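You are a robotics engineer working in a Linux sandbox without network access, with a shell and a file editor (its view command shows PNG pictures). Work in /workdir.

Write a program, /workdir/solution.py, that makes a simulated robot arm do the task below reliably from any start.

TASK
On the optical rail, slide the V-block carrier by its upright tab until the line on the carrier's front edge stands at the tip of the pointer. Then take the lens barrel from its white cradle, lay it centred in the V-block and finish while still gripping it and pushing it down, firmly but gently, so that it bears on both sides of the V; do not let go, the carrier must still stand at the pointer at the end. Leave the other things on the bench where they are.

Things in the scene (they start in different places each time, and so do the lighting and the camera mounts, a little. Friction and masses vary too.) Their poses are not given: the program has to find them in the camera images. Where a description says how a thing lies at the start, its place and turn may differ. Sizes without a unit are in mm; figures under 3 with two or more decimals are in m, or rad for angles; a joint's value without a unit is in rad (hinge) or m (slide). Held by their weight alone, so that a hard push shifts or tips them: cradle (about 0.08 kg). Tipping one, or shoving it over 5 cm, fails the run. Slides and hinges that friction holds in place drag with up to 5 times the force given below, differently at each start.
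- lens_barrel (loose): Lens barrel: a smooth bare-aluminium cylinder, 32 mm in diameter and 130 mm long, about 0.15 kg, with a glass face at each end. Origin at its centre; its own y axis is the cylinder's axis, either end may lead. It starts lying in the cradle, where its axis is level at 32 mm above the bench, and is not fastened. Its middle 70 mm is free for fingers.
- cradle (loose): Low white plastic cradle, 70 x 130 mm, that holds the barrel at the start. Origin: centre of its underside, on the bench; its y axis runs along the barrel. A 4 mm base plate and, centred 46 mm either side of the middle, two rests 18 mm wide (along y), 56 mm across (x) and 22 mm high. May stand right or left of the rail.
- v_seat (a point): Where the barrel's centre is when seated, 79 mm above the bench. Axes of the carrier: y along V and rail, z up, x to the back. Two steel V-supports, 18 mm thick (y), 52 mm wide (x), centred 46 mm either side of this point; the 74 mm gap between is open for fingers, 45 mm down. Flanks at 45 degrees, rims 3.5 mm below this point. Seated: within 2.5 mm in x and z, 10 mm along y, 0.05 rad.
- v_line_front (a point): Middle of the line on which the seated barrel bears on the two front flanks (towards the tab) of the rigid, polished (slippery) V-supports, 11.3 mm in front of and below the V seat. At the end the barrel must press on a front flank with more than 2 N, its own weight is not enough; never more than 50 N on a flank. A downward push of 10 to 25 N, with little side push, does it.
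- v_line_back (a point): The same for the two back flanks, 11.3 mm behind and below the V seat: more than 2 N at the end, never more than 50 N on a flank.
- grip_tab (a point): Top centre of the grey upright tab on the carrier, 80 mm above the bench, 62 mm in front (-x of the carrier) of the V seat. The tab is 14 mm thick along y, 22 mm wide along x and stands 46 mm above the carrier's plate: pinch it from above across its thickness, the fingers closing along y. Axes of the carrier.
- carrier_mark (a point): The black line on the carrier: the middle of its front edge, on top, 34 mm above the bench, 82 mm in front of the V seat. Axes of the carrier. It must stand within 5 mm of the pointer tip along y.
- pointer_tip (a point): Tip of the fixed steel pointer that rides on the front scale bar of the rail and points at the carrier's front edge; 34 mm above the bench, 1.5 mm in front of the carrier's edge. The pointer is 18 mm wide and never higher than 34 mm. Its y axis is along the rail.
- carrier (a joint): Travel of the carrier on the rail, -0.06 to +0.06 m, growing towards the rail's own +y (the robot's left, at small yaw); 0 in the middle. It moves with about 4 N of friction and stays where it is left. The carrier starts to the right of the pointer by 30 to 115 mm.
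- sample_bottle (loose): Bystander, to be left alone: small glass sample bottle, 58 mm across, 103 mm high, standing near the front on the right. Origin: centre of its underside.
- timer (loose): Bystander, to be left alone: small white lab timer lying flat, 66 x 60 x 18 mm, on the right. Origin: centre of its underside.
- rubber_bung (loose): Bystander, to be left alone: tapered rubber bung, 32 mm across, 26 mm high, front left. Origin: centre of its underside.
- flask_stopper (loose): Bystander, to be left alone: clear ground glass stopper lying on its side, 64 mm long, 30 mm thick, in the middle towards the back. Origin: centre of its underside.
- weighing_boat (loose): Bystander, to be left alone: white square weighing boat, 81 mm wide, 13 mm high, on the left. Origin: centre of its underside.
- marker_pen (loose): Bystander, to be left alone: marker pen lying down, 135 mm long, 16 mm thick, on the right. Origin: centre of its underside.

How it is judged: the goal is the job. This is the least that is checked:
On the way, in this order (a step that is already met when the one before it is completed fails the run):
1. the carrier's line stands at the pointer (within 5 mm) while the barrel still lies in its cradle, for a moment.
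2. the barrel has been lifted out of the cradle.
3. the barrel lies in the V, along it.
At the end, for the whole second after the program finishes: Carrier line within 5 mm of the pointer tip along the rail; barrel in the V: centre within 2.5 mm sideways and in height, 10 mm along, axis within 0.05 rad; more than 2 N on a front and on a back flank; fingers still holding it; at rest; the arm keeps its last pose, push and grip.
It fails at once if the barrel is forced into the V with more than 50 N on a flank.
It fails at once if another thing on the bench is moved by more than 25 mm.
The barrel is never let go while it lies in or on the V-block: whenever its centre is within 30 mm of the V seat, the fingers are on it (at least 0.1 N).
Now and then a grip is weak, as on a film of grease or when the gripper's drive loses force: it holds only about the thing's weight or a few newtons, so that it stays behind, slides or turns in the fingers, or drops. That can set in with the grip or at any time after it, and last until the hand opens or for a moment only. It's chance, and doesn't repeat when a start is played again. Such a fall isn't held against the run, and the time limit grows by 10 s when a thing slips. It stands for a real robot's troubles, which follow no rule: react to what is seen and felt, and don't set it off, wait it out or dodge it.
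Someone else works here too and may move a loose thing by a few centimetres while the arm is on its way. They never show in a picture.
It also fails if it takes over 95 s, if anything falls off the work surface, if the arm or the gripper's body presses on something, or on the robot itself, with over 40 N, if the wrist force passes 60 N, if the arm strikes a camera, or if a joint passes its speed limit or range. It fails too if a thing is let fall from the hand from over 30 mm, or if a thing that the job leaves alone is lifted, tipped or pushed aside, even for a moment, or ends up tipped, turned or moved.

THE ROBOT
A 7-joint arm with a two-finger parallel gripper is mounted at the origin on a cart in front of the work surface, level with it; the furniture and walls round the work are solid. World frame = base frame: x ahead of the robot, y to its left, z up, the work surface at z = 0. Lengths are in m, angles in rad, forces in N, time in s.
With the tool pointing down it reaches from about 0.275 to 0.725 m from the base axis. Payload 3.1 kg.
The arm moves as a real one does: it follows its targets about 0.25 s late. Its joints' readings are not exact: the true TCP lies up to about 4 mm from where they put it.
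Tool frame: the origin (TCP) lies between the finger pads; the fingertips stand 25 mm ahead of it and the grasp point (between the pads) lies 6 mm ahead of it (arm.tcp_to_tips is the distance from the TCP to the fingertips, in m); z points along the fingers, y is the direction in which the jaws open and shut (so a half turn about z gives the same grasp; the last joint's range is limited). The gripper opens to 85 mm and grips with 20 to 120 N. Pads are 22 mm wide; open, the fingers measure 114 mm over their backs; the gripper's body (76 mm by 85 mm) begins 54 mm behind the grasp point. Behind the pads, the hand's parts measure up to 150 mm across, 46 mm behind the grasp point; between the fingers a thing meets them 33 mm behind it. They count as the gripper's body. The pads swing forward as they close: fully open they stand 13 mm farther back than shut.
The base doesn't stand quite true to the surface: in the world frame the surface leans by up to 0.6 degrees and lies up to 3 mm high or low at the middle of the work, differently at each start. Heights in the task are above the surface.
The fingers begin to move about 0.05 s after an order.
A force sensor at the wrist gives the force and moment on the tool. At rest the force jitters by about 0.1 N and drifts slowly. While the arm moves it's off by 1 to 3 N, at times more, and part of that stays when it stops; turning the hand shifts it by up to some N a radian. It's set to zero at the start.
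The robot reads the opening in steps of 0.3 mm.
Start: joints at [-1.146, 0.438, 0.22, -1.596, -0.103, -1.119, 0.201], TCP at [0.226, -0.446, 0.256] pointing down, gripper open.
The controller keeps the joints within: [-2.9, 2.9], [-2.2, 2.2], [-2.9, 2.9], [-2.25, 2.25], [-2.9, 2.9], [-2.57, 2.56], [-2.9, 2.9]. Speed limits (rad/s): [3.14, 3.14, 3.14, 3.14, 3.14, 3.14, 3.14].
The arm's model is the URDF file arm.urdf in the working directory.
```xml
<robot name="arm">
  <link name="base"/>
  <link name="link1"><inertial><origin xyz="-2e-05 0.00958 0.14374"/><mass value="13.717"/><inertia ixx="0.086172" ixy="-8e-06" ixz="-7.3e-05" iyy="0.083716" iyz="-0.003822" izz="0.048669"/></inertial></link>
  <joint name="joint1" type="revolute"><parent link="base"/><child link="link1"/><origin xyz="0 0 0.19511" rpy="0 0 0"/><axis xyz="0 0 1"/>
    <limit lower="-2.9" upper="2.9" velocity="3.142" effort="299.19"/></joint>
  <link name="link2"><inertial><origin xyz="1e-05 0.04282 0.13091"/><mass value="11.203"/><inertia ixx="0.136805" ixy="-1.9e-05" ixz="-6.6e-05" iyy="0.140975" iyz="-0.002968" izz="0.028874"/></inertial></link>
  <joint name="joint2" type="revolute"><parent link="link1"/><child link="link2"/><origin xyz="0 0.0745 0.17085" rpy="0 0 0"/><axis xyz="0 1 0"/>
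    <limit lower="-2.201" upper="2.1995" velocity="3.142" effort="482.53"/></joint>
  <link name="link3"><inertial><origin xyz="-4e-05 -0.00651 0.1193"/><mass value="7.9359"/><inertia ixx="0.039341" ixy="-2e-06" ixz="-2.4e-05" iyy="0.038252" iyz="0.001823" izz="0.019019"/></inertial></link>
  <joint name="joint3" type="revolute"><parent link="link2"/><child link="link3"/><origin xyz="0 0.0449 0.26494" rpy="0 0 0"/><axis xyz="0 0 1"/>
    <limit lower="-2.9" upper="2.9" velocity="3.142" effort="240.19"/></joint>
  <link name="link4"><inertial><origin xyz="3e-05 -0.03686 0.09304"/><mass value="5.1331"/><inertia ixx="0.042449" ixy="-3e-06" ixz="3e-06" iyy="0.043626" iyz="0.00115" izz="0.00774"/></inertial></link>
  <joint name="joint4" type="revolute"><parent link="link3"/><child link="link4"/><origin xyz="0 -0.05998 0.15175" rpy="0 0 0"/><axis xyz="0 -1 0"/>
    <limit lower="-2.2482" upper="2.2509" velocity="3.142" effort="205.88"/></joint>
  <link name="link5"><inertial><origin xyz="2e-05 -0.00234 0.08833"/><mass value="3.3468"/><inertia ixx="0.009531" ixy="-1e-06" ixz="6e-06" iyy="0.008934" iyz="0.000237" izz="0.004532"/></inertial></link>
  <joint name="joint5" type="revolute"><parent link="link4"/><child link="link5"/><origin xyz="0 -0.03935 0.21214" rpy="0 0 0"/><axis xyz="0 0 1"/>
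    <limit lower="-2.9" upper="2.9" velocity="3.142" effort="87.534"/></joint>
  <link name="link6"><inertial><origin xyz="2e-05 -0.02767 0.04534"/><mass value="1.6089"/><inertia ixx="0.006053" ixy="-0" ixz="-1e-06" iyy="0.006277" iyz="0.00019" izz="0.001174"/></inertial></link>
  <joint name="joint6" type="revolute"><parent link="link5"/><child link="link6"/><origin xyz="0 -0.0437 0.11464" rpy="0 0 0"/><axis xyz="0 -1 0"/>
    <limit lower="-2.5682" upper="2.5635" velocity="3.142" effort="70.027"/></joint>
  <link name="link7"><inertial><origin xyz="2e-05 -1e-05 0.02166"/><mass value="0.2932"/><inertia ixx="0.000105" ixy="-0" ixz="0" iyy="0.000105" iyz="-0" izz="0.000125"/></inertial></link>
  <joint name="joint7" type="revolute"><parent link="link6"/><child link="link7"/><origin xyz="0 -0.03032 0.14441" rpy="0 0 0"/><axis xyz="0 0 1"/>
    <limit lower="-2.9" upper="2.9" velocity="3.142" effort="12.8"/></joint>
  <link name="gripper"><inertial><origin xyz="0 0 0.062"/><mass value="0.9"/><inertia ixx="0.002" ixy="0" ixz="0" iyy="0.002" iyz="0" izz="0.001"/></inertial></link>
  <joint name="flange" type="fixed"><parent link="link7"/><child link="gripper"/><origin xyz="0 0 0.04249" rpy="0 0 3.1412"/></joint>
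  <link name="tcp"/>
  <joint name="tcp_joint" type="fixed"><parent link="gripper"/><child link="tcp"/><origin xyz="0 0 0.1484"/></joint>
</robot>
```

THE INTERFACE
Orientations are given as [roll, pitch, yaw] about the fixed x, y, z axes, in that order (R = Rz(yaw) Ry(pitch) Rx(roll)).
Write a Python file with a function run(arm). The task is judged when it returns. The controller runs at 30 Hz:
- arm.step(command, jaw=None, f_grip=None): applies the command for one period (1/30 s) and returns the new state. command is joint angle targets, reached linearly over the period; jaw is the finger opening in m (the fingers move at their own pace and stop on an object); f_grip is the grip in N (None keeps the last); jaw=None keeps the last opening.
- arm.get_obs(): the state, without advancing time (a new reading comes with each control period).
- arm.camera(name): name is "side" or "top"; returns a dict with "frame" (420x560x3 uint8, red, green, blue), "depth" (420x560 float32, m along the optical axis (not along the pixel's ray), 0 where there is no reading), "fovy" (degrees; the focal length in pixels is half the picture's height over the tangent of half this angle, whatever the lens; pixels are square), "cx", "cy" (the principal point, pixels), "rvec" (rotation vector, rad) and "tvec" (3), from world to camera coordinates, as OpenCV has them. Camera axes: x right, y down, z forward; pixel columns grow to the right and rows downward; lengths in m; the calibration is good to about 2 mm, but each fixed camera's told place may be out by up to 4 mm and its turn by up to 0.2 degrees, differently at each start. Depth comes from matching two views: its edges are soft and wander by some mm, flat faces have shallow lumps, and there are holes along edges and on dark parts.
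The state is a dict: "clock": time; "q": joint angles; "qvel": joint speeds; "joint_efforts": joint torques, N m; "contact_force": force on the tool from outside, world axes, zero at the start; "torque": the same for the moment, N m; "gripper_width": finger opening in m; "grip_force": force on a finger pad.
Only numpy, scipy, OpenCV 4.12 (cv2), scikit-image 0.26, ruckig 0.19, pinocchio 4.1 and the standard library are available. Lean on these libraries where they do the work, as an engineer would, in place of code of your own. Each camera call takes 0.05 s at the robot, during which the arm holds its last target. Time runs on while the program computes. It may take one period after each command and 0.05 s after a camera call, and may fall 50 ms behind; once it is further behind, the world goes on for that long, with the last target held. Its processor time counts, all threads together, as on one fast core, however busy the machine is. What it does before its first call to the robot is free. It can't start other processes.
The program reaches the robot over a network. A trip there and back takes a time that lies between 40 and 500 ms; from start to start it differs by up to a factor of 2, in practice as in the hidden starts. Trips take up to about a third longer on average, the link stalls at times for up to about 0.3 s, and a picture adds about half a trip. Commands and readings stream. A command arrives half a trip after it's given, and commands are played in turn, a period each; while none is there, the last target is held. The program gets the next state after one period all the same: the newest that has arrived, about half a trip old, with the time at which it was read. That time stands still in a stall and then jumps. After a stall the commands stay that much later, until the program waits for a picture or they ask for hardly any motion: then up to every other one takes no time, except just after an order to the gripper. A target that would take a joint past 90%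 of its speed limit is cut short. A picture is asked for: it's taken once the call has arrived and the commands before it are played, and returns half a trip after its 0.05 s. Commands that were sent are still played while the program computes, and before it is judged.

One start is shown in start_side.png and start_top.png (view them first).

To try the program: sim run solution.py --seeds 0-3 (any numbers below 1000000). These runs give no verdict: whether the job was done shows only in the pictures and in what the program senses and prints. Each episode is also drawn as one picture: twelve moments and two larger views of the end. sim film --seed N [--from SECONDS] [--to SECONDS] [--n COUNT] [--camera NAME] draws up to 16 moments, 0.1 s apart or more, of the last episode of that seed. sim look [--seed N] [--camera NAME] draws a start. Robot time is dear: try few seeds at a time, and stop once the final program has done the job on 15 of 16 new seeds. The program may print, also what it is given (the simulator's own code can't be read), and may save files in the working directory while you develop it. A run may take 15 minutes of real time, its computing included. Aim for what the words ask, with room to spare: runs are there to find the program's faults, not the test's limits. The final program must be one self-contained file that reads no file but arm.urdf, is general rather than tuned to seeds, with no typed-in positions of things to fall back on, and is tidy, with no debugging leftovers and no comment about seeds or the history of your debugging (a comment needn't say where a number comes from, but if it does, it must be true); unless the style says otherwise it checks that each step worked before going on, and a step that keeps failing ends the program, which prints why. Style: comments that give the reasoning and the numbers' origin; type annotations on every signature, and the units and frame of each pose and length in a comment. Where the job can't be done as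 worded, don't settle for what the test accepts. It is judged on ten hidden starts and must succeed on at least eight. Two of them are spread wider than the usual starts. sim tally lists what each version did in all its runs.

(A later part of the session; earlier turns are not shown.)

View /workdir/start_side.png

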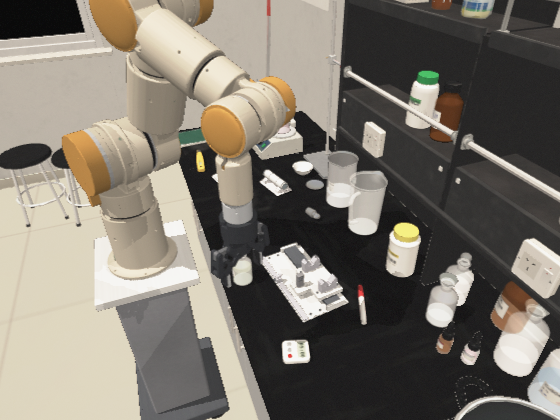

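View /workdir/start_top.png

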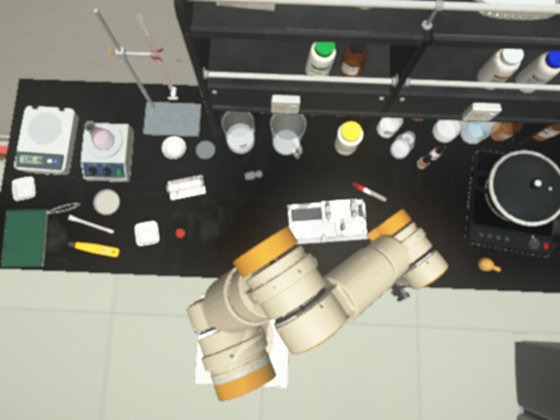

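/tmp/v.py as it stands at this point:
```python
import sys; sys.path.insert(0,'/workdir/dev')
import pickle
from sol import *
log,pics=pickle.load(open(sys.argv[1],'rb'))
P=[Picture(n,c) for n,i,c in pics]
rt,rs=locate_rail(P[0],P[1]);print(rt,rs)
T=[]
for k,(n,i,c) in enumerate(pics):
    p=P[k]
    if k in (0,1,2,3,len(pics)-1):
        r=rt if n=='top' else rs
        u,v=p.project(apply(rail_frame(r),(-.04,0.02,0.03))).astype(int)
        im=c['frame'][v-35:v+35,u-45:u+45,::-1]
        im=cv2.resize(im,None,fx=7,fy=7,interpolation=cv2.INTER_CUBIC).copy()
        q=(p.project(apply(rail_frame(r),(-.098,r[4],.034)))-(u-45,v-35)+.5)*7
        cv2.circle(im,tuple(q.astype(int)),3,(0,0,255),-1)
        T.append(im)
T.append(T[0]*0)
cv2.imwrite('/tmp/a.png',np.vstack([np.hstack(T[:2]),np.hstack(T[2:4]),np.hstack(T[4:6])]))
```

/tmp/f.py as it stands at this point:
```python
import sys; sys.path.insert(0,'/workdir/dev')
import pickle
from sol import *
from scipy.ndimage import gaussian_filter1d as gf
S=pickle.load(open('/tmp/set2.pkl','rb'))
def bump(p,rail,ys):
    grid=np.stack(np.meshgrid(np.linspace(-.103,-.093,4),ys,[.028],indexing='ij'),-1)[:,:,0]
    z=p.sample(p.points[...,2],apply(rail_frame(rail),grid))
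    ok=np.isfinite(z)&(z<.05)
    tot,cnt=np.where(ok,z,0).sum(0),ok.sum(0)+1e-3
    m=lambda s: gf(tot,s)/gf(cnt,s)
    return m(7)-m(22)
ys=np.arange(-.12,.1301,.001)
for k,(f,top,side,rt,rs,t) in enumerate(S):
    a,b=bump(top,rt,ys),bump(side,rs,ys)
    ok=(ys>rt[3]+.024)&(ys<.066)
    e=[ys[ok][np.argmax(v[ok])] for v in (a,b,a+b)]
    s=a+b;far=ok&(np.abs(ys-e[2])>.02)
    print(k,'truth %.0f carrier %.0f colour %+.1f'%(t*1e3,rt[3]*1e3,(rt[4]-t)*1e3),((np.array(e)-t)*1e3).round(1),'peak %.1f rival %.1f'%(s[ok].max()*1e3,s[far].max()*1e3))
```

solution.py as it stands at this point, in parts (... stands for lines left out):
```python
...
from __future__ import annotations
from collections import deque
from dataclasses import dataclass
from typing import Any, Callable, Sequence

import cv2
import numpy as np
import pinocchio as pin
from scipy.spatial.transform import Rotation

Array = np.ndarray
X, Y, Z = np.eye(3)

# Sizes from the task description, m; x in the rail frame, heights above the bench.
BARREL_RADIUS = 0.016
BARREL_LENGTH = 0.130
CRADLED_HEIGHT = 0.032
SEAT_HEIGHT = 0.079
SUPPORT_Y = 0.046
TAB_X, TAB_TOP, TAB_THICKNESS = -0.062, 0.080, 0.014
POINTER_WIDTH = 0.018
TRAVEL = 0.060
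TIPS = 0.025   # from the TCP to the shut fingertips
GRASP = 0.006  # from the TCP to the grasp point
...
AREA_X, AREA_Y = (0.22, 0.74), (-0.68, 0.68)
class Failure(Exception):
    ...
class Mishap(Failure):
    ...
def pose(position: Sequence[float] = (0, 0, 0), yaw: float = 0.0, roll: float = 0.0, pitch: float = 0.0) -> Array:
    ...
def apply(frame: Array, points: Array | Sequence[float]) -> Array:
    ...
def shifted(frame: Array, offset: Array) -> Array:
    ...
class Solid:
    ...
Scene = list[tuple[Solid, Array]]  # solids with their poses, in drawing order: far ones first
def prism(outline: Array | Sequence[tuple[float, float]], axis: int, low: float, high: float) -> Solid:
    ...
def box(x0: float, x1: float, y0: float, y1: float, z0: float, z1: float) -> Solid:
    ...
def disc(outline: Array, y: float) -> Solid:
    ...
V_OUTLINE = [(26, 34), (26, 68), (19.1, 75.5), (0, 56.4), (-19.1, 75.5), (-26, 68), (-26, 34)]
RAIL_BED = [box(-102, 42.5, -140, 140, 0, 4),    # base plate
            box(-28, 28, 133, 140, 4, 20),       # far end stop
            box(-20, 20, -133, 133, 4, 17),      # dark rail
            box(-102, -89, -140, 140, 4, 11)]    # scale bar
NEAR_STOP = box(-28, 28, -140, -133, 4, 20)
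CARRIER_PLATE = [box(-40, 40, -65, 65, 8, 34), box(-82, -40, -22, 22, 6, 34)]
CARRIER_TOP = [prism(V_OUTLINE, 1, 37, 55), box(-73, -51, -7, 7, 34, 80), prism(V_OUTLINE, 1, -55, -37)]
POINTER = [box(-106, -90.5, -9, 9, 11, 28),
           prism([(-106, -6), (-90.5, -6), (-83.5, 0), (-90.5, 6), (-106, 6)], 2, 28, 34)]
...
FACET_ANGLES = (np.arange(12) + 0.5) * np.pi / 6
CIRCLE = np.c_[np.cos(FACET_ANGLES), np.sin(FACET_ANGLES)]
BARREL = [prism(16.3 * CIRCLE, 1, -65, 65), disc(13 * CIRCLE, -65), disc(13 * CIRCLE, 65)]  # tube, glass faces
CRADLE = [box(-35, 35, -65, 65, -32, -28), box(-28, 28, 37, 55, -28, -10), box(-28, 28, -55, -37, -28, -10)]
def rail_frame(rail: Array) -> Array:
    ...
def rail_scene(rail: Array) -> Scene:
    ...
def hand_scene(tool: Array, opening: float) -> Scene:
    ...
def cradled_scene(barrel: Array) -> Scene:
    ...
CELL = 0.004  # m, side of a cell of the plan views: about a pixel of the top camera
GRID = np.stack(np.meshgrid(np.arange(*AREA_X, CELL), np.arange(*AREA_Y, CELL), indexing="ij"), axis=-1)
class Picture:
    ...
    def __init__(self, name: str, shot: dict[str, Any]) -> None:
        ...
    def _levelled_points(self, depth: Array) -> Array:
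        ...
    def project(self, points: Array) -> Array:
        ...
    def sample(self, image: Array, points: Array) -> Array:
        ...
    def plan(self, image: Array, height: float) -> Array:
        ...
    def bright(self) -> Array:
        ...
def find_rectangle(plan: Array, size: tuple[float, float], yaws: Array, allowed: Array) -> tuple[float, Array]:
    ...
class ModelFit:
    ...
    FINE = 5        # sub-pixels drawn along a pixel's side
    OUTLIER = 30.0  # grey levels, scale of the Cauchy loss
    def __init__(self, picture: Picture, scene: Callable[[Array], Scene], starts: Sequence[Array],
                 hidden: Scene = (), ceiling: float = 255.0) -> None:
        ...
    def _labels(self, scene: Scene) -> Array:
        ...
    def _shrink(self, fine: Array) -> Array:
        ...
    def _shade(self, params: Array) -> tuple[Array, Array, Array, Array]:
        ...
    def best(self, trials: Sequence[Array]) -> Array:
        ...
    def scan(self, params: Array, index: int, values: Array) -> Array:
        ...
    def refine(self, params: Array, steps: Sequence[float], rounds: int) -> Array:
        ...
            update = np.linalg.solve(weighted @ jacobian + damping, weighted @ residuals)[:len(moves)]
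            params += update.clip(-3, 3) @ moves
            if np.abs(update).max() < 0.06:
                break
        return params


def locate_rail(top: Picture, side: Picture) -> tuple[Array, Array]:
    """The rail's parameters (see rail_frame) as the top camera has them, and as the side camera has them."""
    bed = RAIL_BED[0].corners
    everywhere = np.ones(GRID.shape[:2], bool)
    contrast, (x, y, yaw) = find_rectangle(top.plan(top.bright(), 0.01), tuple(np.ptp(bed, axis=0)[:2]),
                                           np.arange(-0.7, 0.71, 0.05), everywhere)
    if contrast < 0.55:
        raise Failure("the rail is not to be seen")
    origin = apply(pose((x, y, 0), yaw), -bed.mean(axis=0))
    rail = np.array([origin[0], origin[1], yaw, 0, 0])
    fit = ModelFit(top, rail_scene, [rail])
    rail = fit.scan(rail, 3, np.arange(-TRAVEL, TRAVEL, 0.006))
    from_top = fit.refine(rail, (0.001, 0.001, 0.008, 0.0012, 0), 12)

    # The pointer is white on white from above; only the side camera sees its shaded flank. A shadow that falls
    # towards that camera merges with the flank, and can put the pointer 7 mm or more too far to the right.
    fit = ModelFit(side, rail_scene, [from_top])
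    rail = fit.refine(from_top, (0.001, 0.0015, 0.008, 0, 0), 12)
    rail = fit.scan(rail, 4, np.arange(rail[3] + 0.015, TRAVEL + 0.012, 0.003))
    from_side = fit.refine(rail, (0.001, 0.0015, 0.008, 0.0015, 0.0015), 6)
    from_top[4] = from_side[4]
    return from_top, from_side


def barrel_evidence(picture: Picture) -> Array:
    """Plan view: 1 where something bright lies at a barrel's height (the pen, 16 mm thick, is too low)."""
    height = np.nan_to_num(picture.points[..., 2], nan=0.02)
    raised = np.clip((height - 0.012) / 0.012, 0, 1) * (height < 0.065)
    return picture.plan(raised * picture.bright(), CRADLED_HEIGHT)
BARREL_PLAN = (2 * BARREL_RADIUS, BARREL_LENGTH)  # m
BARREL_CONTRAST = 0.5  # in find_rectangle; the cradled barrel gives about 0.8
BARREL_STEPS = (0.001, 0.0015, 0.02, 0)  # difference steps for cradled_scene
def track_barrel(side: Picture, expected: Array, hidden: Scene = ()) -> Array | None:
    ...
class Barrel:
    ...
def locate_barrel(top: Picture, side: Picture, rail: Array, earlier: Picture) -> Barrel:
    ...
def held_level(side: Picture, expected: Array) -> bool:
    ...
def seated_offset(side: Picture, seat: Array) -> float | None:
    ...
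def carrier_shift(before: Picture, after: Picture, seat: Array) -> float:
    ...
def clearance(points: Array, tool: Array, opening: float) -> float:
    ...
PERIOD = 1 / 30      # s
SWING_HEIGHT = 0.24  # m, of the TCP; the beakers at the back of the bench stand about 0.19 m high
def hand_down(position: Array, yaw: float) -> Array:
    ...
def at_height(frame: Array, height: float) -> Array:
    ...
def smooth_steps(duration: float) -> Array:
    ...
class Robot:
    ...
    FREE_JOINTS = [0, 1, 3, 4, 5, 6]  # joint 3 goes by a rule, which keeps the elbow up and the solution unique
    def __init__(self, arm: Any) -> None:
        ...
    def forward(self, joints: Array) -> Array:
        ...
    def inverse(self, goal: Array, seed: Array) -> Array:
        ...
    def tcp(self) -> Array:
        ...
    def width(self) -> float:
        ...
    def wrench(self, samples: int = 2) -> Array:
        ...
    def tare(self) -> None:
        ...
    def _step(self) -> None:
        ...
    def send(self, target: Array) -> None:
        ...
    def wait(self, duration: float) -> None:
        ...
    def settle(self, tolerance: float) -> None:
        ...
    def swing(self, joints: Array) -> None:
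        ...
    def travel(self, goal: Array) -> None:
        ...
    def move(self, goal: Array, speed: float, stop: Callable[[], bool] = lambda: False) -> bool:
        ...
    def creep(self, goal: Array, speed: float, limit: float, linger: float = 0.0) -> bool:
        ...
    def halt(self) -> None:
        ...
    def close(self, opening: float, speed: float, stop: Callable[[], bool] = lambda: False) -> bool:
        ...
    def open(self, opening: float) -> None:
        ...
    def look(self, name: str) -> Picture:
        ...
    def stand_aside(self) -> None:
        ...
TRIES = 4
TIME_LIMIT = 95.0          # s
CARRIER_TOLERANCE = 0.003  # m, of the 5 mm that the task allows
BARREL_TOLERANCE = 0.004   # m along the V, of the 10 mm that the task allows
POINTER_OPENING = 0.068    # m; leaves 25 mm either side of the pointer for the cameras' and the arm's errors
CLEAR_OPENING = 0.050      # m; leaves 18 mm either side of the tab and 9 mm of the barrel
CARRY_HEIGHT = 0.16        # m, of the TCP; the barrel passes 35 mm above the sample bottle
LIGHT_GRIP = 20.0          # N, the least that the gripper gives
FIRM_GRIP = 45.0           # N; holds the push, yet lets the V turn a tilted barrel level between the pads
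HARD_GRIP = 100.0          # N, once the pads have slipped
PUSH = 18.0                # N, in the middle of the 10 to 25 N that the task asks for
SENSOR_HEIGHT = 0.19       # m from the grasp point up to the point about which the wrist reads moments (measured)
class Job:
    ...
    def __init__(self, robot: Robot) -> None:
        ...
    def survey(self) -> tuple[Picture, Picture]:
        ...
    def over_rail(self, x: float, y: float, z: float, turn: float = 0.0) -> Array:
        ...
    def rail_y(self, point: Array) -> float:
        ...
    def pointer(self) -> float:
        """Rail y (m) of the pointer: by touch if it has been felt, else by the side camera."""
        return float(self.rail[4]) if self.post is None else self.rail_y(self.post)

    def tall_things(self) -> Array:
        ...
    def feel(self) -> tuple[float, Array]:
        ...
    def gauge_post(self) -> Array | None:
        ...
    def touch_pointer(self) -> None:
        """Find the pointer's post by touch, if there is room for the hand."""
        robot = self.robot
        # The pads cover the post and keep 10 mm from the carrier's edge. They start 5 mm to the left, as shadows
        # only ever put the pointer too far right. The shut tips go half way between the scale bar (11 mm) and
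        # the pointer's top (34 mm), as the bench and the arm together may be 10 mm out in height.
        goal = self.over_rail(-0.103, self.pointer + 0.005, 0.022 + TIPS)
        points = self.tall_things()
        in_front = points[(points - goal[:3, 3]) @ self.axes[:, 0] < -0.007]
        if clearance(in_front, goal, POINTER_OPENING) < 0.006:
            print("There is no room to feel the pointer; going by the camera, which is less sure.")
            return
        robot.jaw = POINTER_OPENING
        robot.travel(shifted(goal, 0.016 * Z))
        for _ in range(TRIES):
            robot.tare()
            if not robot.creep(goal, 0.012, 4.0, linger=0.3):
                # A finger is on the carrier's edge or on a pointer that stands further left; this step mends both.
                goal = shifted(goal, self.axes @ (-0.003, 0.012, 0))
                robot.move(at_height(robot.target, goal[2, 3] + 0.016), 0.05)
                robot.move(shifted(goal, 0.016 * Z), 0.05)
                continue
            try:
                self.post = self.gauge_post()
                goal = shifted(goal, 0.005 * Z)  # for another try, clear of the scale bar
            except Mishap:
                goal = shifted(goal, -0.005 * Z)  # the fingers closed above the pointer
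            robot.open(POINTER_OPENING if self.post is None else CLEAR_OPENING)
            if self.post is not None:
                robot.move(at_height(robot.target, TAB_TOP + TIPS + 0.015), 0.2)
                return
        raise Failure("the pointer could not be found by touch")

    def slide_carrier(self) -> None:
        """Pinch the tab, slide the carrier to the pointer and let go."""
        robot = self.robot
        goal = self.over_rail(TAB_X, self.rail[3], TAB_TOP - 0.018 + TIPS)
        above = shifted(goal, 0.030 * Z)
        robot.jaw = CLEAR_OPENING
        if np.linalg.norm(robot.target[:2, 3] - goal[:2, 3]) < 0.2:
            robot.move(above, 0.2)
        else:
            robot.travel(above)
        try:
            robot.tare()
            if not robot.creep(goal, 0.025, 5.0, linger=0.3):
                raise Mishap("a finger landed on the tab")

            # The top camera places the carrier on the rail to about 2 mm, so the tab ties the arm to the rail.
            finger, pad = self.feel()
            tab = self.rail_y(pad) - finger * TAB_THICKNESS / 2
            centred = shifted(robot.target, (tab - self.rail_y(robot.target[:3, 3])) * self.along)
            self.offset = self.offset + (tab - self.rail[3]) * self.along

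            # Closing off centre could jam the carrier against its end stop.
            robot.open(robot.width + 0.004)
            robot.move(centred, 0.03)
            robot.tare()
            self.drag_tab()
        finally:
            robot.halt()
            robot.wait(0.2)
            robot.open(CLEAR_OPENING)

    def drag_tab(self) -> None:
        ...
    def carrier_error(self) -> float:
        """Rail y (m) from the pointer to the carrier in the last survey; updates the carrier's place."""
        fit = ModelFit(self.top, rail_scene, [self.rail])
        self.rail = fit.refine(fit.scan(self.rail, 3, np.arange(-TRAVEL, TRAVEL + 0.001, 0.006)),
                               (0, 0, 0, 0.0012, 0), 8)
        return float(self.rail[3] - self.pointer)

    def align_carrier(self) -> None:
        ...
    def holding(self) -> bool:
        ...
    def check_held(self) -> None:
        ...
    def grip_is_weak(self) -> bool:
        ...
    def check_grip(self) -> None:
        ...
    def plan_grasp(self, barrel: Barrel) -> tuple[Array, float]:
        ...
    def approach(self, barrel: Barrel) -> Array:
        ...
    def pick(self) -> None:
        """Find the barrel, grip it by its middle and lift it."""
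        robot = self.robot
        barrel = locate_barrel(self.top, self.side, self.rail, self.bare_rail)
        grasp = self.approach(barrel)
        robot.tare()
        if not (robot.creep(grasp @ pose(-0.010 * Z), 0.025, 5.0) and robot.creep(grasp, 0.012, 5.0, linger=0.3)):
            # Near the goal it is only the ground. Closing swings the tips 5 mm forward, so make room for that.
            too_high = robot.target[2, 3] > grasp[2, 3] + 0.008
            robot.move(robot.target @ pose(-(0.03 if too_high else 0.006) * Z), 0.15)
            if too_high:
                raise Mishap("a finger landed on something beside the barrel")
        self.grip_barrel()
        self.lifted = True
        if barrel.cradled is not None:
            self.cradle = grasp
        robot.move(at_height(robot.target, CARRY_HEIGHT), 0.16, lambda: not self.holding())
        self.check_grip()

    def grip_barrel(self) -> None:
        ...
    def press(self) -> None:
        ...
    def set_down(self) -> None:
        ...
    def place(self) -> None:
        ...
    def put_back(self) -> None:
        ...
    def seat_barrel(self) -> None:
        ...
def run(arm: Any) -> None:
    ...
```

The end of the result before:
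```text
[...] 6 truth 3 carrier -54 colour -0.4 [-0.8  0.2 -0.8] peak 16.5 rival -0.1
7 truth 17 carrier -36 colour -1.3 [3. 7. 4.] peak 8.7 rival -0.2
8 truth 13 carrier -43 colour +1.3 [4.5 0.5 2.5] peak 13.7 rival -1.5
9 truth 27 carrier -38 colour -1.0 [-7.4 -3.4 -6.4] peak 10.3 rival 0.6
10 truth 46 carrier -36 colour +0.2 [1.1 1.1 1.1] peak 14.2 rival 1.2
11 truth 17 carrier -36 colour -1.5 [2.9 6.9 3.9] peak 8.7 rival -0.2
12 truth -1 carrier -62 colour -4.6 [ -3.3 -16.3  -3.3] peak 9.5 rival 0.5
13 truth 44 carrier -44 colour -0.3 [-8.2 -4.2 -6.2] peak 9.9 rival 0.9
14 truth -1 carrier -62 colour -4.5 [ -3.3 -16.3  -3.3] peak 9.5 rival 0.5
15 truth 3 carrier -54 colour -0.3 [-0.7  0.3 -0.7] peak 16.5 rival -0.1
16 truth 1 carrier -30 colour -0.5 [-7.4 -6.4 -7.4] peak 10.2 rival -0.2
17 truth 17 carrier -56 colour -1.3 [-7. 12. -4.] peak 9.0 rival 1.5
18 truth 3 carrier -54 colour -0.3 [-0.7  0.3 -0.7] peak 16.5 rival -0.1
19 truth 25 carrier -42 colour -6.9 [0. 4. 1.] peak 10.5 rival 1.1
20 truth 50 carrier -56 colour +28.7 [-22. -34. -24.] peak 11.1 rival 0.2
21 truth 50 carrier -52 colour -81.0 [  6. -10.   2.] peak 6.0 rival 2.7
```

```bash
cd /workdir; cat > /tmp/g.py <<'E'
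import sys; sys.path.insert(0,'/workdir/dev')
import pickle
from sol import *
S=pickle.load(open('/tmp/set2.pkl','rb'))
for k,(f,top,side,rt,rs,t) in enumerate(S):
    pts=np.vstack([top.points.reshape(-1,3),side.points.reshape(-1,3)]);pts=pts[(pts[:,2]>.06)&(pts[:,2]<.25)&(pts[:,0]>.22)]
    F=rail_frame(rt);loc=apply(np.linalg.inv(F),pts);fr=pts[loc[:,0]<-.110]
    c=[clearance(fr,hand_down(apply(F,(-.103,y,.047)),rt[2]),.068)*1e3 for y in (t,-.06,-.03,0,.03,.06)]
    l=loc[(loc[:,0]<-.11)&(loc[:,2]>.085)&(np.abs(loc[:,1])<.3)&(loc[:,0]>-.3)]
    print(k,np.round(c),(np.median(l,0)*1e3).round() if len(l) else '')
E
OMP_NUM_THREADS=1 python /tmp/g.py
```

```text
0 [40. 38. 38. 38. 40. 41.] [-187.  -55.   87.]
1 [467. 365. 395. 425. 455. 485.] 
2 [273. 370. 340. 310. 280. 250.] 
3 [343. 263. 293. 323. 353. 383.] 
4 [52. 31. 31. 36. 52. 75.] [-181. -119.   88.]
5 [48. 45. 45. 45. 47. 51.] [-192.  -85.   88.]
6 [52. 52. 52. 52. 52. 55.] [-200.  -60.   88.]
7 [450. 380. 407. 433. 448. 418.] 
8 [53. 53. 53. 53. 56. 78.] [-197. -102.   88.]
9 [460. 425. 449. 478. 457. 427.] [-252.  199.  249.]
10 [106. 106. 106. 106. 106. 106.] [-253.   -3.   89.]
11 [450. 380. 407. 433. 448. 418.] 
12 [340. 280. 310. 340. 370. 400.] 
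13 [40. 38. 38. 38. 40. 41.] [-187.  -55.   87.]
14 [340. 280. 310. 340. 370. 400.] 
15 [52. 52. 52. 52. 52. 55.] [-200.  -60.   88.]
16 [1062. 1123. 1093. 1063. 1033. 1003.] 
17 [355. 278. 308. 338. 368. 398.] 
18 [52. 52. 52. 52. 52. 55.] [-200.  -60.   88.]
19 [261. 343. 316. 286. 256. 226.] [-278.  271.  240.]
20 [137.  36.  63.  93. 123. 137.] [-171. -187.   89.]
21 [19. 19. 19. 19. 19. 20.] [-165.   -1.   87.]
```

```bash
cd /workdir/dev; python - <<'E'
def rep(a,b):
    global s
    assert s.count(a)==1,a
    s=s.replace(a,b)
s=open('p1_vision.py').read()
rep('''from scipy.spatial.transform import Rotation
''','''from scipy.ndimage import gaussian_filter1d
''')
assert 'Rotation.' not in s
rep('''def locate_rail(top''','''def scale_bar_bumps(picture: Picture, rail: Array, places: Array) -> Array:
    """By how much (m) the depth picture rises above its surroundings at rail y `places` (m, 1 mm apart) on the bar."""
    strip = np.stack(np.meshgrid(np.linspace(-0.103, -0.093, 4), places, 0.028), axis=-1)[:, :, 0]
    heights = picture.sample(picture.points[..., 2], apply(rail_frame(rail), strip))
    known = heights < 0.05  # neither a hole nor something tall in front
    total, count = np.where(known, heights, 0).sum(axis=1), known.sum(axis=1) + 0.001
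    narrow, wide = (gaussian_filter1d(total, span) / gaussian_filter1d(count, span) for span in (7, 22))
    return narrow - wide


def locate_rail(top''')
a=s.index("    # The pointer is white on white");b=s.index("    from_top[4] = from_side[4]")
s=s[:a]+'''    fit = ModelFit(side, rail_scene, [from_top])
    rail = fit.refine(from_top, (0.001, 0.0015, 0.008, 0, 0), 12)

    # The pointer is white on white, and shadows can hide it or look like it. So depth finds it, to about 8 mm;
    # its shaded flank in the side picture may only refine that.
    places = np.arange(-0.120, 0.1301, 0.001)
    bumps = scale_bar_bumps(top, from_top, places) + scale_bar_bumps(side, rail, places)
    possible = (places > rail[3] + 0.024) & (places < TRAVEL + 0.006)  # it starts 30 mm or more left of the carrier
    rough = places[possible][np.argmax(bumps[possible])]
    rail = fit.scan(rail, 4, rough + np.arange(-0.006, 0.0091, 0.003))
    from_side = fit.refine(rail, (0.001, 0.0015, 0.008, 0.0015, 0.0015), 6)
    from_side[4] = np.clip(from_side[4], rough - 0.009, rough + 0.009)
'''+s[b:]
open('p1_vision.py','w').write(s)
s=open('p3_task.py').read()
rep('''        # The pads cover the post and keep 10 mm from the carrier's edge. They start 5 mm to the left, as shadows
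        # only ever put the pointer too far right. The shut tips go half way between the scale bar (11 mm) and
        # the pointer's top (34 mm), as the bench and the arm together may be 10 mm out in height.
        goal = self.over_rail(-0.103, self.pointer + 0.005, 0.022 + TIPS)
''','''        # The pads cover the post and keep 10 mm from the carrier's edge. They start 3 mm to the left, as the
        # cameras tend to put the pointer too far right. The shut tips go half way between the scale bar (11 mm)
        # and the pointer's top (34 mm), as the bench and the arm together may be 10 mm out in height.
        goal = self.over_rail(-0.103, self.pointer + 0.003, 0.022 + TIPS)
''')
rep("by touch if it has been felt, else by the side camera.","by touch if it has been felt, else by the cameras.")
rep("going by the camera, which is less sure.","going by the cameras, which are less sure.")
open('p3_task.py','w').write(s)
E
cat p1_vision.py p2_robot.py p3_task.py > sol.py; cp sol.py ../solution.py; awk 'length>120' sol.py; grep -n Rotation sol.py; cd ..
cat > /tmp/h.py <<'E'
import sys; sys.path.insert(0,'/workdir/dev')
import pickle
from sol import *
S=pickle.load(open('/tmp/set2.pkl','rb'))
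print([round((locate_rail(top,side)[0][4]-t)*1e3,1) for f,top,side,rt,rs,t in S])
E
OMP_NUM_THREADS=1 python /tmp/h.py | sed 's/np.float64//g'; sim run solution.py --seeds 204-205; sim tally | tail -5
```

```text
[(-0.3), (0.3), (0.6), (0.4), (-2.0), (1.2), (-0.4), (-1.0), (1.2), (-1.0), (0.2), (-1.2), (-6.2), (-0.5), (-6.2), (-0.3), (-0.5), (-1.2), (-0.3), (-5.8), (-30.3), (0.1)]
seed 204: stopped at 32.83 s: the force at the wrist passed 60 N (32.83 s, 0.44 s of it while the program computed)
  peaks (forces smoothed over 0.04 s; joint_speed as a share of its limit): {'wrist_N': 61.37, 'joint_speed': 0.46}
  printed:
    The carrier stands +33.4 mm from the pointer (+36.2 mm by the cameras alone).
seed 205: ran (51.93 s, 0.85 s of it while the program computed)
  peaks (forces smoothed over 0.04 s; joint_speed as a share of its limit): {'wrist_N': 21.03, 'joint_speed': 0.47}
  printed:
    The carrier stands -0.6 mm from the pointer (-0.3 mm by the cameras alone).
    The barrel lies +0.7 mm from the middle of the V-block.
    Done: pushing down with 21.7 N and sideways with -1.6 N.
seed 204 drawn, picture: /workdir/pics/film_58_204.png
seed 205 drawn, picture: /workdir/pics/film_58_205.png
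2 run
version 16, dev/f_ptr.py: 1 runs, on seeds 110; peak wrist force 18 N, highest fall 0 mm, largest shift of a thing to be left alone 0 mm
version 17, dev/f_mv.py: 1 runs, on seeds 104; peak wrist force 28 N, highest fall 0 mm, largest shift of a thing to be left alone 0 mm
version 18, solution.py: 10 runs, on seeds 200-209; peak wrist force 24 N, highest fall 0 mm, largest shift of a thing to be left alone 1 mm
version 19, dev/x.py: 2 runs, on seeds 204-205; peak wrist force 15 N, highest fall 0 mm, largest shift of a thing to be left alone 1 mm
version 20, solution.py as it stands: 2 runs, on seeds 204-205; peak wrist force 61 N, highest fall 0 mm, largest shift of a thing to be left alone 1 mm
```

```bash
cd /workdir/dev; cat > dbg.py <<'E'
_f=Job.feel
def _feel(s):
    r=_f(s); print('feel',len(s.robot.arm.log),r[0],'pad %.1f w %.1f z %.1f'%(s.rail_y(r[1])*1e3,s.robot.width*1e3,r[1][2]*1e3),(s.robot.wrench(1)[:3]@s.axes).round(1),'cam %.1f'%(s.rail[4]*1e3)); return r
Job.feel=_feel
E
(cat sol.py rec.py dbg.py; cat <<'E'
_ce=Job.carrier_error
def _c(s):
    print(_ce(s)); raise Failure('stop here')
Job.carrier_error=_c
E
) > x.py; cd ..; sim run dev/x.py --seeds 204 | tee /tmp/o; f=$(grep -o 'data/r[0-9]*.pkl' /tmp/o); OMP_NUM_THREADS=1 python /tmp/v.py $f
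```

View /tmp/a.png

```text
seed 204: ran (29.67 s, 0.46 s of it while the program computed)
  peaks (forces smoothed over 0.04 s; joint_speed as a share of its limit): {'wrist_N': 17.35, 'joint_speed': 0.46}
  printed:
    feel 280 1.0 pad 34.2 w 22.6 z 47.0 [-0.6  3.2  2.1] cam 19.7
    feel 350 -1.0 pad 16.3 w 23.7 z 46.9 [ 0.2 -2.4  0.1] cam 19.7
    feel 547 1.0 pad -45.9 w 19.2 z 87.0 [-0.2  3.1  1.6] cam 19.7
    0.033443568131518685
    Stopped: stop here.
    data/r4519512.pkl
seed 204 drawn, picture: /workdir/pics/film_59_204.png
1 run
[ 0.51216153 -0.1527074  -0.11738818 -0.05569818  0.0196861 ] [ 0.50687841 -0.14666446 -0.11463854 -0.0568204   0.0196861 ]
Traceback (most recent call last):
  File "/tmp/v.py", line 19, in <module>
    cv2.imwrite('/tmp/a.png',np.vstack([np.hstack(T[:2]),np.hstack(T[2:4]),np.hstack(T[4:6])]))
                             ~~~~~~~~~^^^^^^^^^^^^^^^^^^^^^^^^^^^^^^^^^^^^^^^^^^^^^^^^^^^^^^^^
ValueError: all the input array dimensions except for the concatenation axis must match exactly, but along dimension 1, the array at index 0 has size 1260 and the array at index 2 has size 630
```

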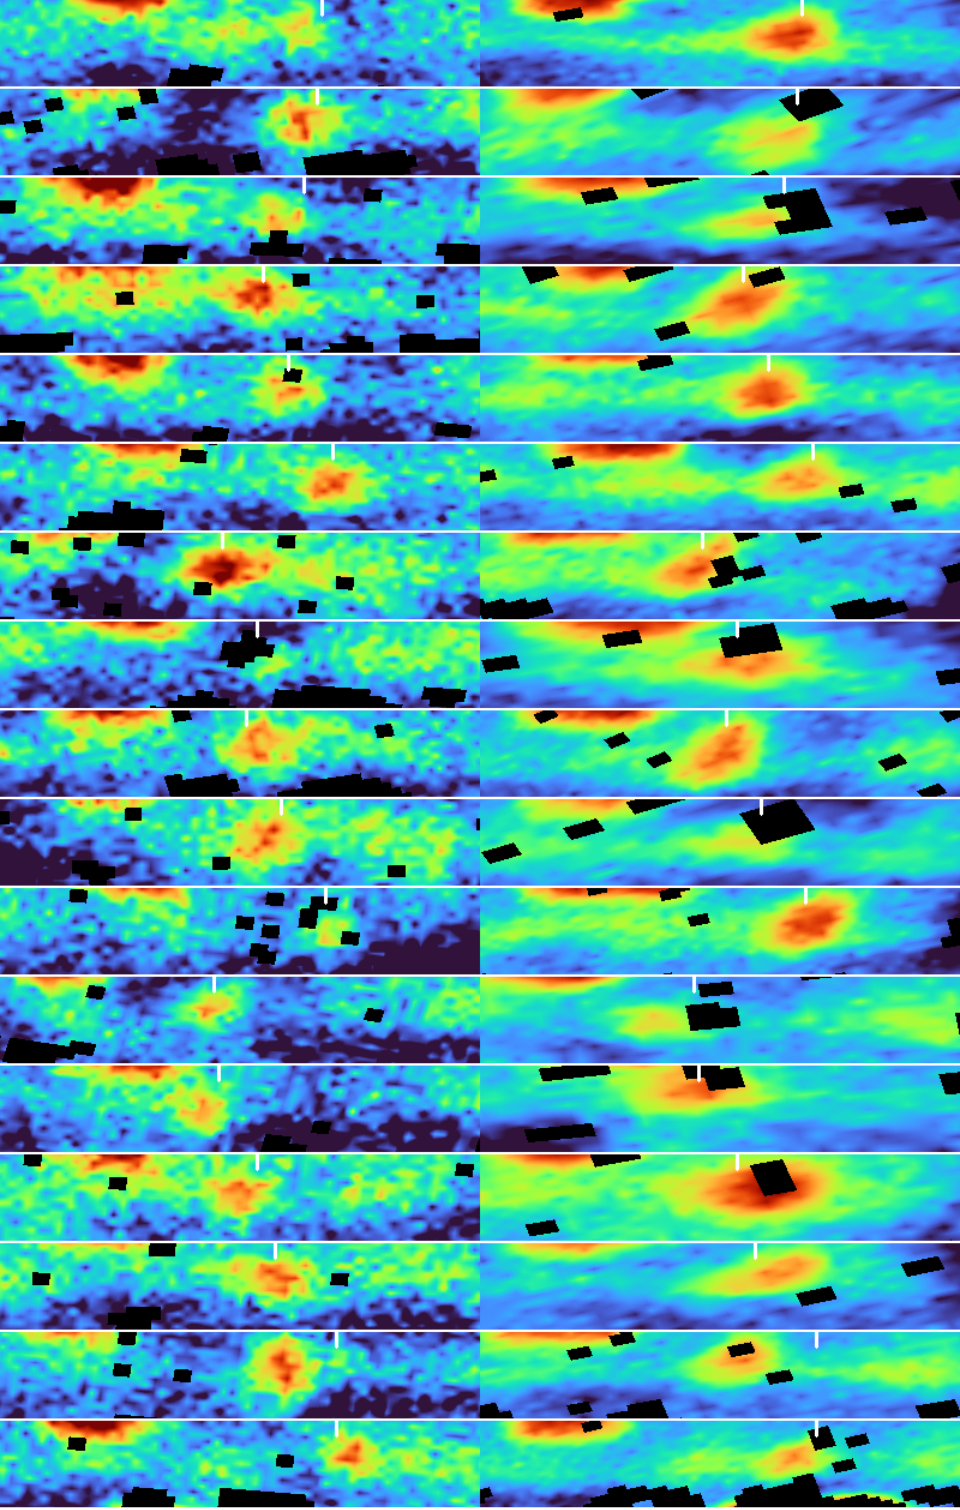

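```bash
cd /workdir; cat > /tmp/i.py <<'E'
import sys,glob,os; sys.path.insert(0,'/workdir/dev')
import pickle
from sol import *
gf=gaussian_filter1d
def bump(p,rail,ys,x,h,cap):
    grid=np.stack(np.meshgrid(x+np.linspace(-.005,.005,4),ys,h),-1)[:,:,0]
    z=p.sample(p.points[...,2],apply(rail_frame(rail),grid))
    ok=z<cap
    tot,cnt=np.where(ok,z,0).sum(1),ok.sum(1)+1e-3
    return gf(tot,7)/gf(cnt,7)-gf(tot,22)/gf(cnt,22)
ys=np.arange(-.13,.1301,.001);ok=np.abs(ys)<.066
seen=set()
for f in sorted(glob.glob('data/r*.pkl'),key=os.path.getmtime):
    log,pics=pickle.load(open(f,'rb'))
    P=[Picture(n,c) for n,i,c in pics]
    rt,rs=locate_rail(P[0],P[1])
    for k,(n,i,c) in enumerate(pics):
        if n!='top' or k+1>=len(P): continue
        a,b=bump(P[k],rt,ys,TAB_X,.06,.1),bump(P[k+1],rs,ys,TAB_X,.06,.1)
        e=np.array([ys[ok][np.argmax(v[ok])] for v in (a,b,a+b)])
        s=a+b;far=ok&(np.abs(ys-e[2])>.025)
        res=[]
        for ceil in (255,110,70):
            fit=ModelFit(P[k],rail_scene,[rt],ceiling=ceil)
            res.append(fit.refine(fit.scan(rt,3,e[2]+np.arange(-.009,.0091,.003)),(0,0,0,.0012,0),8)[3])
        print(f[5:],k,'col %.1f'%(res[0]*1e3),'ceil',((np.array(res[1:])-res[0])*1e3).round(1),'depth',((e-res[0])*1e3).round(0),'peak %.0f rival %.0f'%(s[ok].max()*1e3,s[far].max()*1e3))
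E
OMP_NUM_THREADS=1 python /tmp/i.py
```

```text
r3604211.pkl 0 col -44.4 ceil [ 0.4 -1. ] depth [ 1. 14.  4.] peak 35 rival 3
r3604211.pkl 2 col 31.5 ceil [ 0.3 -2.2] depth [-2. 16.  2.] peak 34 rival 0
r8650808.pkl 0 col -46.2 ceil [-1.  -2.3] depth [ 1. 10.  4.] peak 40 rival 1
r8650808.pkl 2 col 36.6 ceil [-0.6 -0.6] depth [-4. 27. -4.] peak 35 rival 25
r6164408.pkl 0 col -44.4 ceil [0.2 0. ] depth [-4. 30. -2.] peak 28 rival 5
r6164408.pkl 2 col 36.7 ceil [0.5 0.1] depth [-5. 19. -4.] peak 28 rival 1
r6164408.pkl 5 col 36.4 ceil [ 0.8 11.6] depth [-102.   29.    2.] peak 5 rival 1
r6959884.pkl 0 col -39.9 ceil [2.2 4.8] depth [-5. 11. -2.] peak 28 rival 1
r6959884.pkl 2 col 20.0 ceil [2.5 3.4] depth [ 3. 11.  9.] peak 39 rival 11
r6959884.pkl 5 col 19.1 ceil [3.4 4.5] depth [ 3. 14. 12.] peak 33 rival -1
r7560168.pkl 0 col -40.6 ceil [4.  3.8] depth [-3. 15.  1.] peak 31 rival -0
r7560168.pkl 2 col 30.1 ceil [3.4 2.9] depth [-7. 10. -3.] peak 32 rival -2
r7560168.pkl 5 col 29.6 ceil [4.  3.4] depth [0. 8. 5.] peak 39 rival 4
r1705722.pkl 0 col -31.8 ceil [2.  0.3] depth [ 1. 15.  5.] peak 32 rival 0
r1705722.pkl 2 col 48.9 ceil [2.1 2.4] depth [-4. 16. -3.] peak 28 rival -0
r1705722.pkl 5 col 49.0 ceil [1.3 0.3] depth [-4. 13.  1.] peak 32 rival 2
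r1682379.pkl 0 col -53.3 ceil [0.2 4.5] depth [-3. 11.  0.] peak 35 rival 2
r1682379.pkl 2 col 2.7 ceil [ 0.9 -1.6] depth [-1. 12.  5.] peak 37 rival 3
r6842236.pkl 0 col -36.5 ceil [2.1 2.6] depth [-5. 15. -3.] peak 31 rival 1
r6842236.pkl 2 col 26.9 ceil [1.3 1.8] depth [ 1. 17.  3.] peak 33 rival 6
r2201674.pkl 0 col -43.0 ceil [-1.3 -2.2] depth [-5.  7. -2.] peak 32 rival 1
r2201674.pkl 2 col 12.5 ceil [ 0.6 -0.6] depth [-2.  8.  2.] peak 35 rival 0
r1798462.pkl 0 col -37.5 ceil [1.  2.4] depth [-6. 24. -5.] peak 29 rival 9
r1798462.pkl 2 col 27.5 ceil [ 0.3 -0.7] depth [-6.  4. -2.] peak 37 rival 5
r8789591.pkl 0 col -36.0 ceil [-3.  -2.4] depth [-3. 11.  6.] peak 37 rival 8
r8789591.pkl 2 col 46.0 ceil [-2.  -1.6] depth [-0. 19.  3.] peak 39 rival 0
r8436256.pkl 0 col -36.5 ceil [2.1 2.6] depth [-5. 15. -3.] peak 31 rival 1
r8436256.pkl 2 col 17.0 ceil [1.4 2.6] depth [-4. 26. -3.] peak 26 rival 10
r6553382.pkl 0 col -61.3 ceil [4.5 5.7] depth [ 4. 23.  6.] peak 25 rival 1
r6553382.pkl 2 col -62.5 ceil [5.5 5.9] depth [ 4. 18.  6.] peak 30 rival 2
r6553382.pkl 4 col -1.3 ceil [4.8 6.5] depth [ 4. 33.  5.] peak 28 rival 11
r2459551.pkl 0 col -44.4 ceil [ 0.4 -1. ] depth [ 1. 14.  4.] peak 35 rival 3
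r2459551.pkl 2 col 44.2 ceil [-0.8 -1.1] depth [-0. 18.  2.] peak 35 rival 0
r2459551.pkl 5 col 44.1 ceil [-0.7 -0. ] depth [ 1. 20.  2.] peak 35 rival 1
r9884690.pkl 0 col -61.3 ceil [4.5 5.7] depth [ 4. 23.  6.] peak 25 rival 1
r9884690.pkl 2 col -1.0 ceil [4.4 6.3] depth [ 5. 37.  6.] peak 29 rival 12
r9074327.pkl 0 col -53.3 ceil [0.2 4.5] depth [-3. 11.  0.] peak 35 rival 2
r9074327.pkl 2 col 2.6 ceil [0.5 0.3] depth [1. 6. 2.] peak 33 rival -1
r9074327.pkl 5 col 2.6 ceil [ 0.5 -0.3] depth [-1. 11.  5.] peak 42 rival 2
r3298859.pkl 0 col -30.2 ceil [1.1 0.8] depth [-5. 32. -4.] peak 31 rival 19
r3298859.pkl 2 col 1.4 ceil [-0.2 -0.5] depth [-9. 23. -8.] peak 23 rival 3
r3298859.pkl 6 col 1.4 ceil [-0.4 -0.5] depth [-5. 29. -3.] peak 28 rival 21
r4761040.pkl 0 col -56.4 ceil [3.  1.6] depth [ 2. 13.  4.] peak 32 rival 3
r4761040.pkl 2 col 16.9 ceil [1.3 2.4] depth [-3. 28. -2.] peak 31 rival 16
r4761040.pkl 5 col 17.0 ceil [ 1.  -0.2] depth [-3. 27. -3.] peak 27 rival 16
r4761040.pkl 8 col 16.9 ceil [1.1 1.5] depth [ 1. 21.  2.] peak 31 rival 14
r495198.pkl 0 col -53.3 ceil [0.2 4.5] depth [-3. 11.  0.] peak 35 rival 2
r495198.pkl 2 col 2.7 ceil [-0.6  2.8] depth [ 0. 12.  3.] peak 36 rival -1
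r495198.pkl 5 col 2.4 ceil [-0.6 -0.9] depth [2. 7. 4.] peak 45 rival 0
r755837.pkl 0 col -42.0 ceil [6.  7.2] depth [ 1. 23.  3.] peak 25 rival 4
r755837.pkl 2 col 18.3 ceil [4.7 7. ] depth [-2. 19. -0.] peak 28 rival 2
r8681527.pkl 0 col -42.0 ceil [6.  7.2] depth [ 1. 23.  3.] peak 25 rival 4
r8681527.pkl 2 col 25.9 ceil [4.6 6.3] depth [ 2. 13.  3.] peak 31 rival 7
r7842911.pkl 0 col -42.0 ceil [6.  7.2] depth [ 1. 23.  3.] peak 25 rival 4
r7842911.pkl 2 col 25.0 ceil [5.4 7.3] depth [1. 9. 3.] peak 36 rival 6
r9791004.pkl 0 col -50.0 ceil [-0.4 -4.3] depth [-1. 12.  2.] peak 38 rival 4
r9791004.pkl 2 col 5.6 ceil [-0.5  0.5] depth [-7. 23. -4.] peak 26 rival 22
r440438.pkl 0 col -55.8 ceil [2.1 3.5] depth [-5. 19. -3.] peak 34 rival 22
r7732609.pkl 0 col -51.6 ceil [-3.5  2.1] depth [-1.  8.  3.] peak 37 rival 3
r4519512.pkl 0 col -55.8 ceil [2.1 3.5] depth [-5. 19. -3.] peak 34 rival 22
r4519512.pkl 2 col 24.6 ceil [-1.2 -2.1] depth [ 1. 16.  4.] peak 36 rival -0
```

```bash
cd /workdir/dev; python - <<'E'
def rep(a,b):
    global s
    assert s.count(a)==1,a
    s=s.replace(a,b)
s=open('p1_vision.py').read()
a=s.index("def scale_bar_bumps");b=s.index("def locate_rail")
s=s[:a]+'''RAIL_PLACES = np.arange(-0.130, 0.1301, 0.001)  # rail y, m


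def bumps(picture: Picture, rail: Array, x: float, height: float) -> Array:
    """By how much (m) the depth picture rises above its surroundings at RAIL_PLACES, along rail `x` (m).

    It finds a thing of about that `height` (m) to 9 mm. That is coarse, but unlike greys it is not misled by shadows.
    """
    strip = np.stack(np.meshgrid(x + np.linspace(-0.005, 0.005, 4), RAIL_PLACES, height), axis=-1)[:, :, 0]
    heights = picture.sample(picture.points[..., 2], apply(rail_frame(rail), strip))
    known = heights < 1.7 * height  # neither a hole nor something tall in the way
    total, count = np.where(known, heights, 0).sum(axis=1), known.sum(axis=1) + 0.001
    narrow, wide = (gaussian_filter1d(total, span) / gaussian_filter1d(count, span) for span in (7, 22))  # mm
    return narrow - wide


def highest_bump(rises: Array, low: float) -> float:
    """Rail y (m) of the highest of some bumps, between `low` (m) and the left end of the carrier's travel."""
    possible = (RAIL_PLACES > low) & (RAIL_PLACES < TRAVEL + 0.006)
    return float(RAIL_PLACES[np.argmax(np.where(possible, rises, -np.inf))])


def scan_carrier(fit: ModelFit, rail: Array) -> Array:
    """The rail's parameters with the carrier put where a fit's top picture has it, to within 2 mm or so."""
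    tab = highest_bump(bumps(fit.picture, rail, TAB_X, 0.06), -TRAVEL - 0.006)
    return fit.scan(rail, 3, tab + np.arange(-0.009, 0.0121, 0.003))


'''+s[b:]
rep('''    rail = fit.scan(rail, 3, np.arange(-TRAVEL, TRAVEL, 0.006))
    from_top = fit.refine(rail, (0.001''','''    from_top = fit.refine(scan_carrier(fit, rail), (0.001''')
a=s.index("    # The pointer is white on white");b=s.index("    rail = fit.scan(rail, 4, rough")
s=s[:a]+'''    # The pointer starts 30 mm or more left of the carrier. It is white on white, and shadows can hide it or look
    # like it, so depth finds it and its shaded flank in the side picture may only refine that.
    rough = highest_bump(bumps(top, from_top, -0.098, 0.028) + bumps(side, rail, -0.098, 0.028), rail[3] + 0.024)
'''+s[b:]
open('p1_vision.py','w').write(s)
s=open('p3_task.py').read()
rep('''        self.rail = fit.refine(fit.scan(self.rail, 3, np.arange(-TRAVEL, TRAVEL + 0.001, 0.006)),
                               (0, 0, 0, 0.0012, 0), 8)
''','''        self.rail = fit.refine(scan_carrier(fit, self.rail), (0, 0, 0, 0.0012, 0), 8)
''')
rep("robot.creep(goal, 0.025, 5.0, linger=0.3)","robot.creep(goal, 0.012, 5.0, linger=0.3)")
rep("if not (robot.creep(grasp @ pose(-0.010 * Z), 0.025, 5.0) and robot.creep(grasp, 0.012, 5.0, linger=0.3)):","if not robot.creep(grasp, 0.012, 5.0, linger=0.3):")
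open('p3_task.py','w').write(s)
E
cat p1_vision.py p2_robot.py p3_task.py > sol.py; cp sol.py ../solution.py; awk 'length>120' sol.py; cd ..
cat > /tmp/h.py <<'E'
import sys; sys.path.insert(0,'/workdir/dev')
import pickle
from sol import *
S=pickle.load(open('/tmp/set2.pkl','rb'))
for f,top,side,rt,rs,t in S:
    a,b=locate_rail(top,side);print(((a-rt)*1e3).round(1)[:4],round((a[4]-t)*1e3,1))
E
OMP_NUM_THREADS=1 python /tmp/h.py; cd dev; cat sol.py rec.py > x.py; cd ..;  sim run dev/x.py --seeds 204
```

```text
[-0.2 -0.1  2.   0.1] -0.3
[-0.   0.1 -0.4 -0.1] 0.4
[ 0.  -0.1  0.5  0.2] 0.4
[0. 0. 0. 0.] 0.4
[-0.1  0.   0.1  0.5] -1.7
[-0.1  0.  -0.6 -0.5] 1.1
[-0.  -0.1 -0.5  0.3] -0.3
[ 0.   0.   0.1 -0. ] -1.4
[-0.   0.1  0.  -0. ] 1.2
[ 0.   0.  -0.3 -0.1] -1.2
[-0.   0.  -0.4 -0.1] 0.2
[ 0.   0.   0.1 -0. ] -1.6
[-0.  -0.1  0.3  0. ] -9.7
[-0.2 -0.1  2.   0.1] -0.5
[-0.  -0.1  0.3  0. ] -9.6
[-0.  -0.1 -0.5  0.3] -0.3
[-0.   0.2 -0.4 -0.2] -0.2
[ 0.   0.  -1.1  0. ] -1.4
[-0.  -0.1 -0.5  0.3] -0.3
[ 0.   0.3  0.2 -0.2] -5.9
[-0.1 -0.1 -0.9  0.1] -15.0
[0.  0.1 0.2 0. ] 0.0
seed 204: ran (52.53 s, 0.78 s of it while the program computed)
  peaks (forces smoothed over 0.04 s; joint_speed as a share of its limit): {'wrist_N': 18.0, 'joint_speed': 0.47}
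  printed:
    The carrier stands +2.1 mm from the pointer (-10.3 mm by the cameras alone).
    The barrel lies -0.3 mm from the middle of the V-block.
    Done: pushing down with 19.4 N and sideways with -3.5 N.
    data/r8411987.pkl
seed 204 drawn, picture: /workdir/pics/film_60_204.png
1 run
```

```bash
cd /workdir; sim run solution.py --seeds 300-304 | grep -v drawn
```

```text
seed 300: ran (59.08 s, 0.77 s of it while the program computed)
  peaks (forces smoothed over 0.04 s; joint_speed as a share of its limit): {'wrist_N': 26.52, 'joint_speed': 0.69}
  printed:
    The carrier stands -0.6 mm from the pointer (+0.9 mm by the cameras alone).
    The barrel lies -4.1 mm off; lifting it to centre it.
    The barrel lies +0.6 mm from the middle of the V-block.
    Done: pushing down with 14.2 N and sideways with -0.6 N.
seed 301: ran (54.43 s, 0.75 s of it while the program computed)
  peaks (forces smoothed over 0.04 s; joint_speed as a share of its limit): {'wrist_N': 21.13, 'joint_speed': 0.59}
  printed:
    The carrier stands +0.1 mm from the pointer (-1.3 mm by the cameras alone).
    The barrel lies -1.4 mm from the middle of the V-block.
    Done: pushing down with 19.6 N and sideways with +0.0 N.
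seed 302: ran (53.23 s, 0.72 s of it while the program computed)
  peaks (forces smoothed over 0.04 s; joint_speed as a share of its limit): {'wrist_N': 26.41, 'joint_speed': 0.68}
  printed:
    The carrier stands +1.5 mm from the pointer (+0.5 mm by the cameras alone).
    The barrel lies -3.5 mm from the middle of the V-block.
    Done: pushing down with 15.3 N and sideways with -3.3 N.
seed 303: ran (60.66 s, 0.68 s of it while the program computed)
  peaks (forces smoothed over 0.04 s; joint_speed as a share of its limit): {'wrist_N': 26.01, 'joint_speed': 0.68}
  printed:
    The carrier stands +1.3 mm from the pointer (-0.4 mm by the cameras alone).
    The barrel lies -3.3 mm from the middle of the V-block.
    Done: pushing down with 14.7 N and sideways with -3.4 N.
seed 304: ran (52.78 s, 0.74 s of it while the program computed)
  peaks (forces smoothed over 0.04 s; joint_speed as a share of its limit): {'wrist_N': 20.33, 'joint_speed': 0.47}
  printed:
    The carrier stands -0.5 mm from the pointer (+0.5 mm by the cameras alone).
    The grip is weak; gripping again.
    The barrel lies +0.6 mm from the middle of the V-block.
    Done: pushing down with 15.0 N and sideways with -1.1 N.
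5 run
```

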